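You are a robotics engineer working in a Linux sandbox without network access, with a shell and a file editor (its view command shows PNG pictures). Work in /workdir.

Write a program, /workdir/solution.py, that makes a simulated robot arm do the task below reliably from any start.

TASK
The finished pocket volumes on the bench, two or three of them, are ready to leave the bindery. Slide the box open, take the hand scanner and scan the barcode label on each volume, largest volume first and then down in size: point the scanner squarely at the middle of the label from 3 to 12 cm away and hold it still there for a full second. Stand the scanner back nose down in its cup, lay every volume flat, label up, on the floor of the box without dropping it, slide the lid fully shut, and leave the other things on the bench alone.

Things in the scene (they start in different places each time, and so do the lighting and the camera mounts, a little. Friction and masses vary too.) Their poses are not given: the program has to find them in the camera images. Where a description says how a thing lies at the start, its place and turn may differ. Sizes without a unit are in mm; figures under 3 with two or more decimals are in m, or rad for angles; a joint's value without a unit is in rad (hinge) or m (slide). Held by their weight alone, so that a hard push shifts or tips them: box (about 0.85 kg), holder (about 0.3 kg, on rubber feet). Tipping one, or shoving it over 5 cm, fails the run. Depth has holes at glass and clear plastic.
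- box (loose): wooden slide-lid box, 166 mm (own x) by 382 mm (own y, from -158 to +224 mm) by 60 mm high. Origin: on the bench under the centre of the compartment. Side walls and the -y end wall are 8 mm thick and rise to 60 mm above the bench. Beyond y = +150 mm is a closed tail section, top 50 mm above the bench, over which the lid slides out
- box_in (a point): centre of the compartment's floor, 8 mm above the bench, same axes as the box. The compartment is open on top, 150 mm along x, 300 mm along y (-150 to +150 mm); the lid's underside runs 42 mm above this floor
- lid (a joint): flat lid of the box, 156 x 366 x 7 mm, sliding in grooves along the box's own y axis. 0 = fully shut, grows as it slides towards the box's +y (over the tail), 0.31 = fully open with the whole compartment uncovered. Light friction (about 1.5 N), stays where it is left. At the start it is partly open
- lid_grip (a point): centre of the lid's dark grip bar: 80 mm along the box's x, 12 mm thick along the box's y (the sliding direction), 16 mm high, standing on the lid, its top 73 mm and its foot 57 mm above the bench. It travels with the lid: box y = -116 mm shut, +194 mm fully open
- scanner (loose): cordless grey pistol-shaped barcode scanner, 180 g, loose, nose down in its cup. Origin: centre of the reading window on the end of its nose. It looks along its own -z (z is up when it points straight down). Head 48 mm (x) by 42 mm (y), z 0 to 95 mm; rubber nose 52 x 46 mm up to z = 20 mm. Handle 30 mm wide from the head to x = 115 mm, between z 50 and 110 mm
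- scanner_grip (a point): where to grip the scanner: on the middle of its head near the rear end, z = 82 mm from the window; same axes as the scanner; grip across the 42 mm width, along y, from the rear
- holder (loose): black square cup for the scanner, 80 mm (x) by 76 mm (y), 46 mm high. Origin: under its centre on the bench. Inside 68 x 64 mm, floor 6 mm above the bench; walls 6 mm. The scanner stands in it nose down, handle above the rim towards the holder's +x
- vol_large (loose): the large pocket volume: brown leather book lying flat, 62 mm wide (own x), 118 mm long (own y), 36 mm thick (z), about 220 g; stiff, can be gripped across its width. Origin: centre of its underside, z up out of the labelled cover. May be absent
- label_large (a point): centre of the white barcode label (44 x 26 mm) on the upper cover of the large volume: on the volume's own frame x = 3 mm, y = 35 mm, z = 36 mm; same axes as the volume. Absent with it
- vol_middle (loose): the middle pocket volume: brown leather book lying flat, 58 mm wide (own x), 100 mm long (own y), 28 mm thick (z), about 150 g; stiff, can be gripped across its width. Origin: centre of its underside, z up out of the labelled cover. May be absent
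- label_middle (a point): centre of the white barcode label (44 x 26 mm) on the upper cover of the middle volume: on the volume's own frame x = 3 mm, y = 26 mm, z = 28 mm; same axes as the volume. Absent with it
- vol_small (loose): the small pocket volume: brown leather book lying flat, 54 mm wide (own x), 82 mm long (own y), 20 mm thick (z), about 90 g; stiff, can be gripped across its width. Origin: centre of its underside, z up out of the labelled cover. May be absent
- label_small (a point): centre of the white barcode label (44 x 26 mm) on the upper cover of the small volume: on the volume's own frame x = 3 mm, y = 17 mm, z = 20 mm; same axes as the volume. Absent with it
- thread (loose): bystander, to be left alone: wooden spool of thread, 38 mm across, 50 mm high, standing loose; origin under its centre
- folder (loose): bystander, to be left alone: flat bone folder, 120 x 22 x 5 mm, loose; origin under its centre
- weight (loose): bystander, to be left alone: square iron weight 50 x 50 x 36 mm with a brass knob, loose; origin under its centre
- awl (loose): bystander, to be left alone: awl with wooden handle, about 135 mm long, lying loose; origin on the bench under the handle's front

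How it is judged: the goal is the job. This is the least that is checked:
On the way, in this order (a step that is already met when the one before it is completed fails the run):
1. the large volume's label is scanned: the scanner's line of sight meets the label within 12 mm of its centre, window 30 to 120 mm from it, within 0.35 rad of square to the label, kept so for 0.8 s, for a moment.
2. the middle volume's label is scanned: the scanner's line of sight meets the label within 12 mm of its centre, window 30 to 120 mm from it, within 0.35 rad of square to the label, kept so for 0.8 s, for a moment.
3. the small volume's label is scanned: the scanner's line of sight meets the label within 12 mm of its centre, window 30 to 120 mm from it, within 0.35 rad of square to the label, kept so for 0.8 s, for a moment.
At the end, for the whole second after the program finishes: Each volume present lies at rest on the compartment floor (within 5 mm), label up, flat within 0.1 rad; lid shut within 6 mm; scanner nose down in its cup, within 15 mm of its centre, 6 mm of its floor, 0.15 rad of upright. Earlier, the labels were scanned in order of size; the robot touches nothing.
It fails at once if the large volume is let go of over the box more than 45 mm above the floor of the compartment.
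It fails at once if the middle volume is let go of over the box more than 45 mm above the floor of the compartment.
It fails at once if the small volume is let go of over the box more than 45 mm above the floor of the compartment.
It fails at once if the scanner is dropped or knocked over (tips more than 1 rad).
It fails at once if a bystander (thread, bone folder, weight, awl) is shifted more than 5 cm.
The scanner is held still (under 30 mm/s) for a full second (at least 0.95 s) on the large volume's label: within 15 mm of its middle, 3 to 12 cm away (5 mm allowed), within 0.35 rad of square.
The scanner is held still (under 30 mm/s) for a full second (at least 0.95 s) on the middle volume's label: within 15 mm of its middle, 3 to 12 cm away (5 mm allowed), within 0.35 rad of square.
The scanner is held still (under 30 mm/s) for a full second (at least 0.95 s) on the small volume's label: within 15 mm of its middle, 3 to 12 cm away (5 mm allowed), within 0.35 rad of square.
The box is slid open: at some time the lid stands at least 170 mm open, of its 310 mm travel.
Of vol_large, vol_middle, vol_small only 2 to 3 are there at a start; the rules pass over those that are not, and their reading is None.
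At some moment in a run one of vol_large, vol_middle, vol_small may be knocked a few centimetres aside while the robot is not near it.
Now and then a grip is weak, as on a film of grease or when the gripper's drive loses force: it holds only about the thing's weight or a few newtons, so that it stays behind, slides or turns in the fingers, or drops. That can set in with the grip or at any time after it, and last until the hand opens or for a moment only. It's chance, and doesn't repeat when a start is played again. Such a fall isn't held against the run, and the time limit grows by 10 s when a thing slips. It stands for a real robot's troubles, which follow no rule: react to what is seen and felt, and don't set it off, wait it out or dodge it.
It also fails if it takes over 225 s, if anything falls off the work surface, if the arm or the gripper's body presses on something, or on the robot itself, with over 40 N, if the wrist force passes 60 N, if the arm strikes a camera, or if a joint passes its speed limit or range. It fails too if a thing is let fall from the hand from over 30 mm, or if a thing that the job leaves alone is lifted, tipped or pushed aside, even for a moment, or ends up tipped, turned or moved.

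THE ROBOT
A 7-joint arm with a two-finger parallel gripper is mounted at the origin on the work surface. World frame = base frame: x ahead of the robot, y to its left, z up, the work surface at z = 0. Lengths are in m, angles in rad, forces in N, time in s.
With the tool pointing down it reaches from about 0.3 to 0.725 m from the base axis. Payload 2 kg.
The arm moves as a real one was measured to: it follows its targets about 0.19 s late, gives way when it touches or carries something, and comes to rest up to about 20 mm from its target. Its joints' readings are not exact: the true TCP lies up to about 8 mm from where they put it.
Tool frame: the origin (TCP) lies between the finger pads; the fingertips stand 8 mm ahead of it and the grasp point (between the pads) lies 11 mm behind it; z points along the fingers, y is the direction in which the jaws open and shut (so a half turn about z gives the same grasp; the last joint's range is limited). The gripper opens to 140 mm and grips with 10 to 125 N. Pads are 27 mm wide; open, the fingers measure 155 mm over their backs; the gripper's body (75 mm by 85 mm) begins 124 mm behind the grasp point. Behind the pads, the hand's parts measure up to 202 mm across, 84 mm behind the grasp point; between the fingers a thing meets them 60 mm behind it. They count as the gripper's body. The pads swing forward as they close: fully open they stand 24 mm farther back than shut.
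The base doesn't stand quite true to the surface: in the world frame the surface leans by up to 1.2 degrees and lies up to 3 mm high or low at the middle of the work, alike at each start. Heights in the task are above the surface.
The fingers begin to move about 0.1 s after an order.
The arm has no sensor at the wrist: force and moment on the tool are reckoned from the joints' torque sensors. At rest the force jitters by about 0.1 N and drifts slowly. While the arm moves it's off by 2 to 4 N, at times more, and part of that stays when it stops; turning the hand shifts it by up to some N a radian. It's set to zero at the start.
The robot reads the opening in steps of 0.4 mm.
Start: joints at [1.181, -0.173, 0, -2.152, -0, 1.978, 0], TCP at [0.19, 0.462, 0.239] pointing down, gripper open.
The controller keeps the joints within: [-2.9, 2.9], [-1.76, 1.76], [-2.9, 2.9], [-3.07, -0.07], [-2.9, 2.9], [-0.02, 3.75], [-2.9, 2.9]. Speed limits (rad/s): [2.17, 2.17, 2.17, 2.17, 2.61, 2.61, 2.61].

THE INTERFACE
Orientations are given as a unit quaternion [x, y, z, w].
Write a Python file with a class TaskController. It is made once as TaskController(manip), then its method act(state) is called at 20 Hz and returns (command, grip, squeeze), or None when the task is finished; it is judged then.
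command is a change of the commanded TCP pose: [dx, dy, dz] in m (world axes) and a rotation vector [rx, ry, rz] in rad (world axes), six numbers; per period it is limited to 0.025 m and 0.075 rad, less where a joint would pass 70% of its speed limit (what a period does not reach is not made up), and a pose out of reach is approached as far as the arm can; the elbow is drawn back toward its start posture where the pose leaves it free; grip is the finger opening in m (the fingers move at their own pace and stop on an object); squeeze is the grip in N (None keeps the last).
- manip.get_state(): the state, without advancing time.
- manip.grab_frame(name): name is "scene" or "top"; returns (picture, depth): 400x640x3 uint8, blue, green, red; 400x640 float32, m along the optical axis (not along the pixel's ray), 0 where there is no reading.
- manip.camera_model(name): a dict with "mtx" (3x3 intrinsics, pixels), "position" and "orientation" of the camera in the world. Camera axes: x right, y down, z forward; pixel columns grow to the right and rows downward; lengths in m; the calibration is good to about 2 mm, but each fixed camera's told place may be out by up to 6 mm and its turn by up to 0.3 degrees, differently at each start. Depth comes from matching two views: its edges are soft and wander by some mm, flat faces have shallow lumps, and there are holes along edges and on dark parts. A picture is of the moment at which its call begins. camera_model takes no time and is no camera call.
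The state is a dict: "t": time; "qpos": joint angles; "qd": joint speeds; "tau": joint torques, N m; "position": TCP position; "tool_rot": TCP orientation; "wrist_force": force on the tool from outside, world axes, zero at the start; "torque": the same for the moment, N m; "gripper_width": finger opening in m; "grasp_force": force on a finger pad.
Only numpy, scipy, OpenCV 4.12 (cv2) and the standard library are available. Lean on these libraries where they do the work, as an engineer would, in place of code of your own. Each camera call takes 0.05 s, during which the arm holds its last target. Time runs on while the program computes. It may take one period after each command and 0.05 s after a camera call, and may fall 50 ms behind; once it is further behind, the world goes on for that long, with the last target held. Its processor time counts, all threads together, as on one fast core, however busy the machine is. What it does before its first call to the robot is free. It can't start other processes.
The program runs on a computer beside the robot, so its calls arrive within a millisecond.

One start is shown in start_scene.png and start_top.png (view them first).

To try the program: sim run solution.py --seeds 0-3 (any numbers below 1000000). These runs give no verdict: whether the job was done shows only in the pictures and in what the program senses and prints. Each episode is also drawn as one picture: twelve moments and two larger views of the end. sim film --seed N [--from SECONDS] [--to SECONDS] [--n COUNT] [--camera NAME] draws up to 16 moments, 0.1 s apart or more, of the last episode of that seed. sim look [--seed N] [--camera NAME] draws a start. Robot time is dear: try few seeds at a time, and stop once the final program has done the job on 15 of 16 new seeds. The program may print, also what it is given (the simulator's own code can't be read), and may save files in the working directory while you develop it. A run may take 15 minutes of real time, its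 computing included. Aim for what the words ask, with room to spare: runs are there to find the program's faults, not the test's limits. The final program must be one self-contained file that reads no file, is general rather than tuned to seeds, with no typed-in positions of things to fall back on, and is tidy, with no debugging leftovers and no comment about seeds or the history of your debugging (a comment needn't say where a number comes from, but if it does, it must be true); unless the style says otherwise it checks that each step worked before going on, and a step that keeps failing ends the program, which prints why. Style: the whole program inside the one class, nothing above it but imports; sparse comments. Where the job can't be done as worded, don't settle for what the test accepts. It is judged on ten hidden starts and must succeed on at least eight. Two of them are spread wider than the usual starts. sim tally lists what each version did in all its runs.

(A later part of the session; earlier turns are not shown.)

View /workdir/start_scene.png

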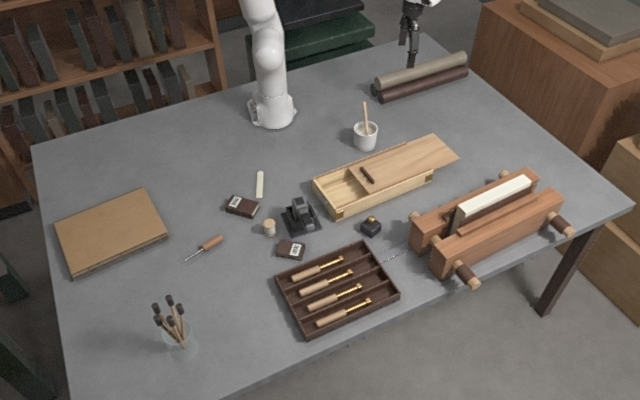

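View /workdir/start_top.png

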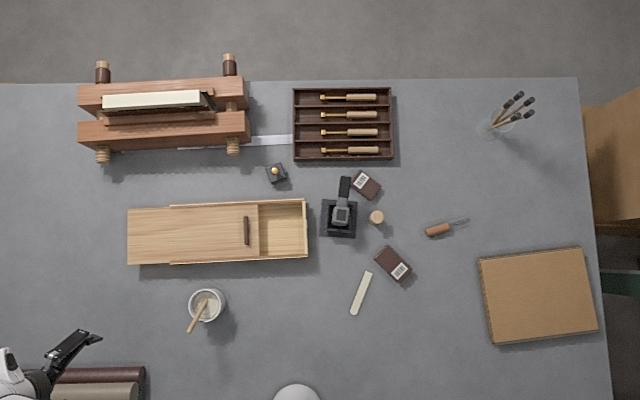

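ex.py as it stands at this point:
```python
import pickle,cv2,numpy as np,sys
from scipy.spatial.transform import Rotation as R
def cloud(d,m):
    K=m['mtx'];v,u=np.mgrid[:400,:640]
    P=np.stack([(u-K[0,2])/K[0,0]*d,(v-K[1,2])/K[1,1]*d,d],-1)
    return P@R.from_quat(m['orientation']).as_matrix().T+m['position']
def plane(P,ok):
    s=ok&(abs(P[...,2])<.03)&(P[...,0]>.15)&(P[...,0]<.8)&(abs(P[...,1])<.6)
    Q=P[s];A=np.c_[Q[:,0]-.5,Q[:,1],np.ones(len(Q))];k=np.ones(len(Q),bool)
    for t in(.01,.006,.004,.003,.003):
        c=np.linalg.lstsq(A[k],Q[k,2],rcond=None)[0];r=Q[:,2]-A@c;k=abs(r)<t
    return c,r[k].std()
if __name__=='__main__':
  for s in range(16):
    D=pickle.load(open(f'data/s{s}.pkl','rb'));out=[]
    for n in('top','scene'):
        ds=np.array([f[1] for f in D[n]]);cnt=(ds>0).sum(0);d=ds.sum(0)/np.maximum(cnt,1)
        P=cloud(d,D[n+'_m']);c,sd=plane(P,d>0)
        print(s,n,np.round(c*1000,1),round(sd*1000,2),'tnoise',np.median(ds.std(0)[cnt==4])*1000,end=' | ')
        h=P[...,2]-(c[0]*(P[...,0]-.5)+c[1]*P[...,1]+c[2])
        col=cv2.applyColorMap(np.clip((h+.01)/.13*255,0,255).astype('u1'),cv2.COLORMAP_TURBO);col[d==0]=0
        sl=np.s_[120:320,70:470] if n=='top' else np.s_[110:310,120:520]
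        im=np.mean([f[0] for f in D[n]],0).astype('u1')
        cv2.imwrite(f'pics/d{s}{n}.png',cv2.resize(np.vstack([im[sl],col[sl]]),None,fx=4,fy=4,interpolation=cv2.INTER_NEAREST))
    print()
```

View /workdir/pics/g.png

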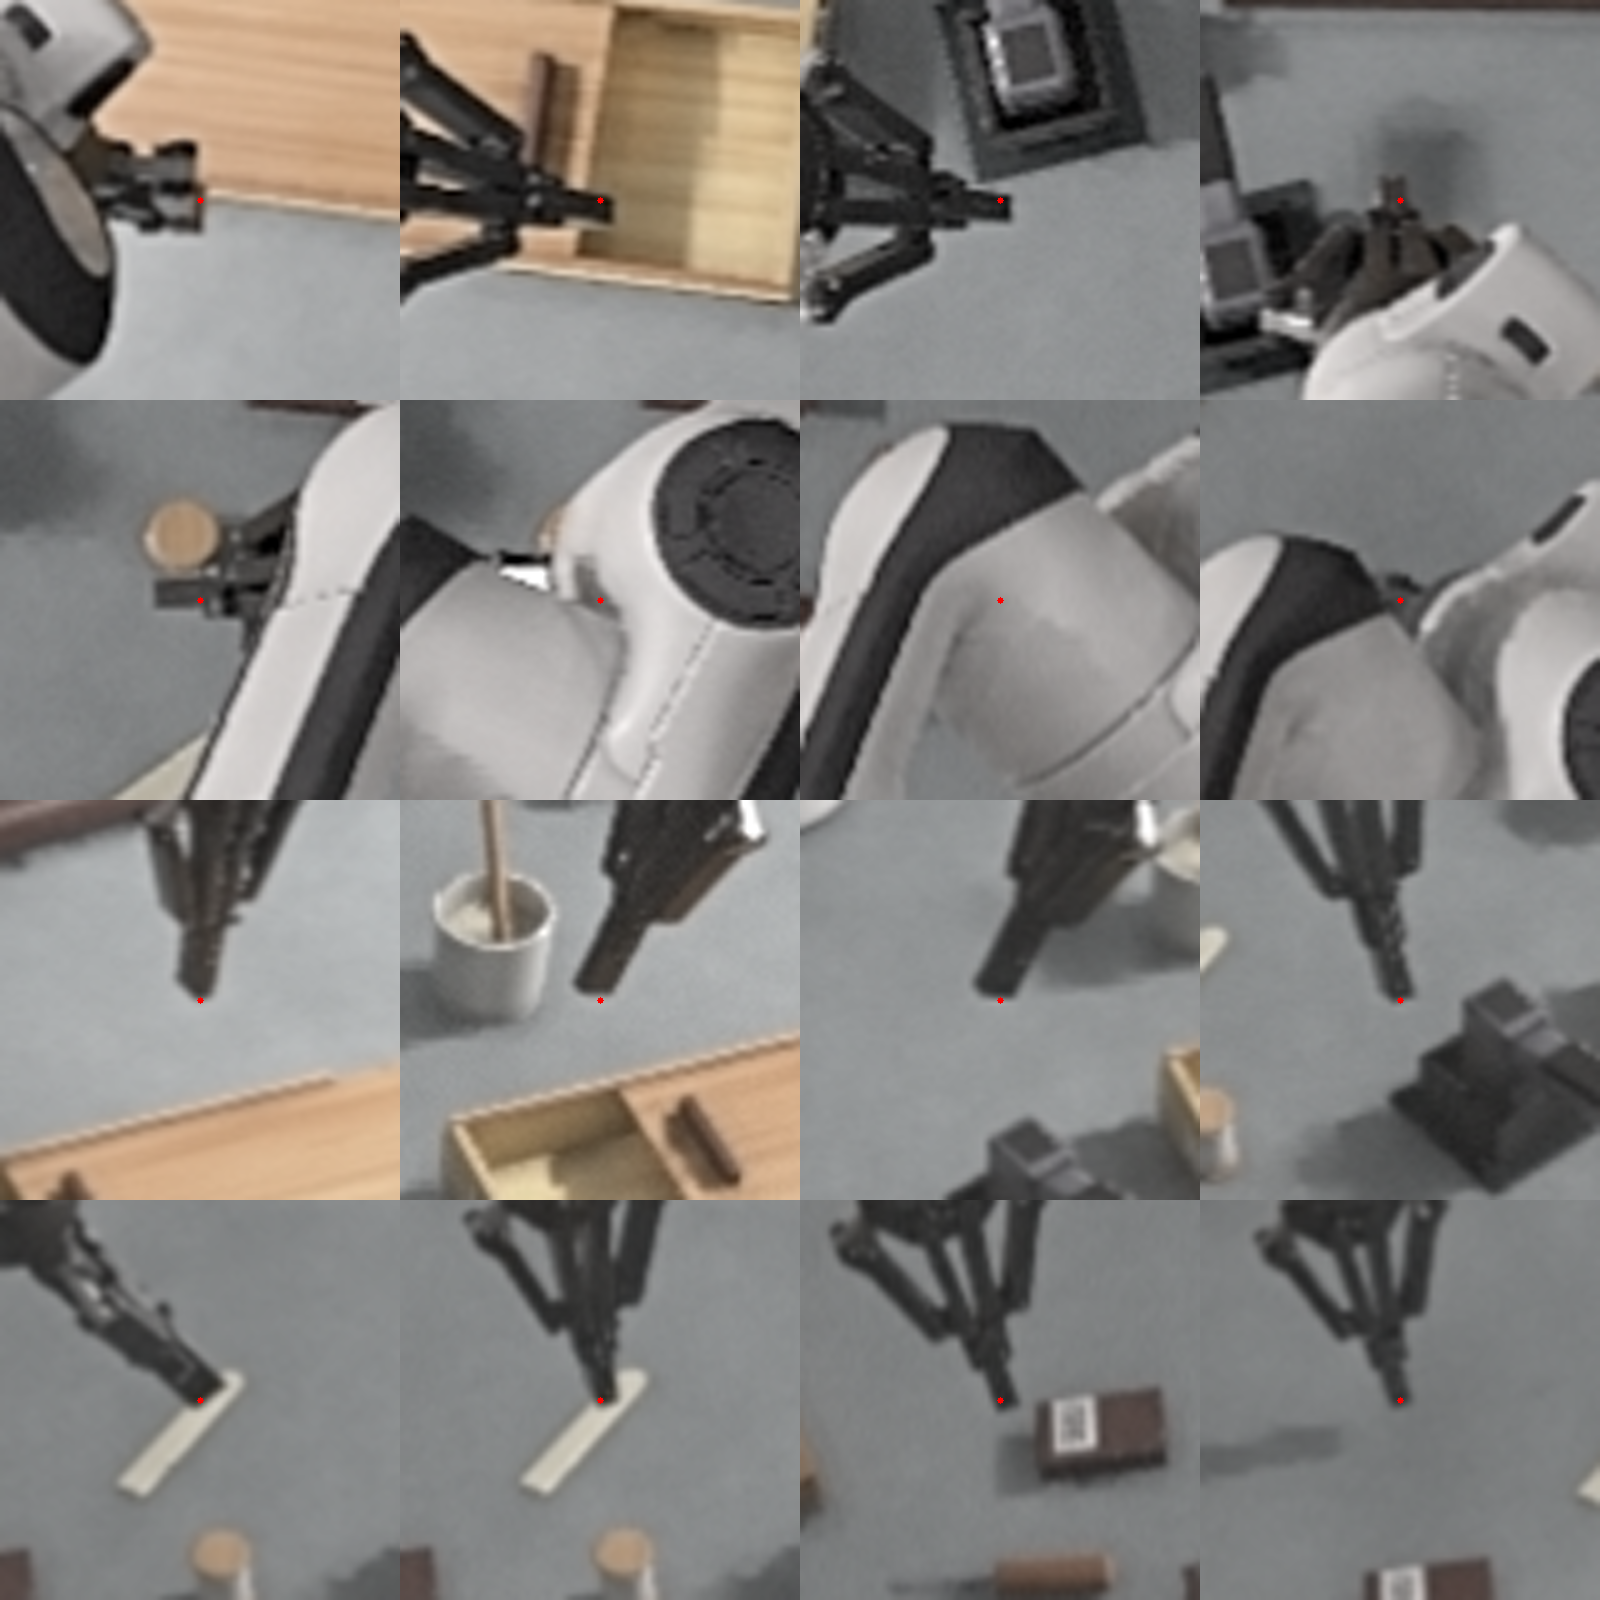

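```bash
cd /workdir; cat > ex2.py <<'E'
from ex import *
rows=[];r2=[];r3=[]
for s in range(8):
    D=pickle.load(open(f'data/s{s}.pkl','rb'))
    ds=np.array([f[1] for f in D['top']]);d=ds.sum(0)/np.maximum((ds>0).sum(0),1)
    P=cloud(d,D['top_m']);c,_=plane(P,d>0);h=P[...,2]-(c[0]*(P[...,0]-.5)+c[1]*P[...,1]+c[2])
    k=(h>.09)&(h<.13)&(P[...,1]<.06)&(P[...,1]>-.3)&(P[...,0]>.35)&(P[...,0]<.76)
    p=P[k].mean(0)-[.02,0,.03]
    x=P[k][:,0];x0=np.percentile(x,1)
    print([round(np.percentile(h[k][(x>x0+a)&(x<x0+a+.015)],80)*1e3) for a in np.arange(0,.125,.015)])
    for n,r in(('top',rows),('scene',r2)):
        m=D[n+'_m'];q=m['mtx']@R.from_quat(m['orientation']).inv().apply(p-m['position']);q=q[:2]/q[2]
        im=(255*(np.mean([f[0] for f in D[n]],0)/200).clip(0,1)**.7).astype('u1')
        r.append(cv2.resize(cv2.getRectSubPix(im,(66,80),tuple(np.round(q)+.5)),None,fx=6,fy=6,interpolation=cv2.INTER_CUBIC))
cv2.imwrite('pics/g.png',np.vstack([np.hstack(rows[:4]),np.hstack(rows[4:]),np.hstack(r2[:4])]))
E
python3 ex2.py
```

View /workdir/pics/g.png

```text
[103, 105, 103, 97, 98, 101, 103, 106, 106]
[101, 104, 104, 95, 97, 103, 106, 109, 109]
[104, 104, 101, 94, 99, 103, 105, 109, 105]
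[103, 104, 102, 95, 99, 103, 108, 109, 107]
[102, 103, 100, 95, 101, 104, 108, 108, 95]
[101, 104, 104, 96, 100, 104, 107, 111, 105]
[103, 104, 102, 98, 102, 105, 107, 111, 107]
Traceback (most recent call last):
  File "/workdir/ex2.py", line 10, in <module>
    print([round(np.percentile(h[k][(x>x0+a)&(x<x0+a+.015)],80)*1e3) for a in np.arange(0,.125,.015)])
                 ~~~~~~~~~~~~~^^^^^^^^^^^^^^^^^^^^^^^^^^^^^^^^^
IndexError: index -1 is out of bounds for axis 0 with size 0
```

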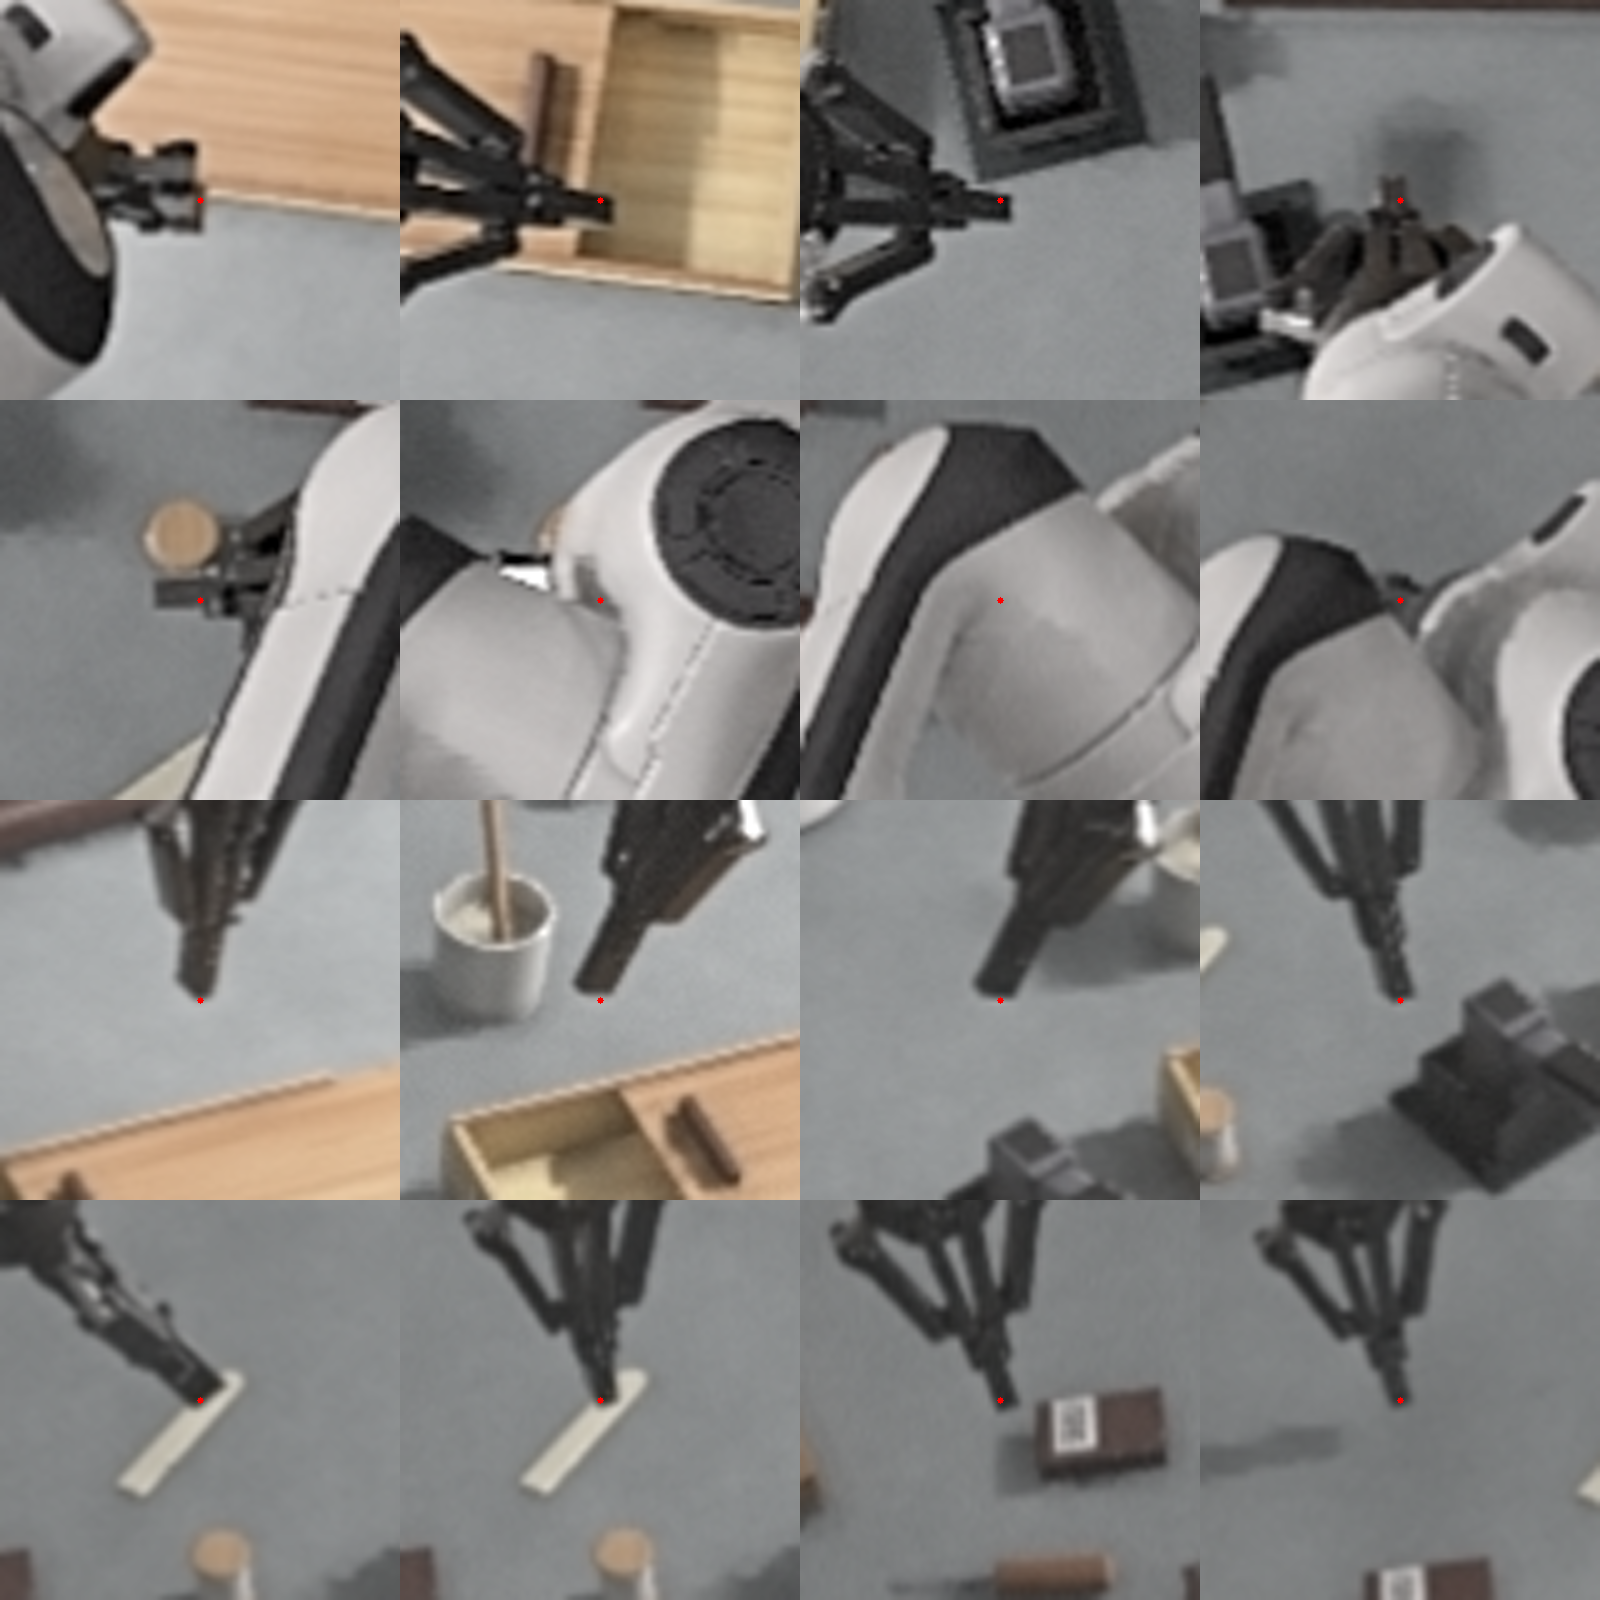

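```bash
cd /workdir; sed -i '/print(/d' ex2.py; python3 ex2.py
```

View /workdir/pics/g.png

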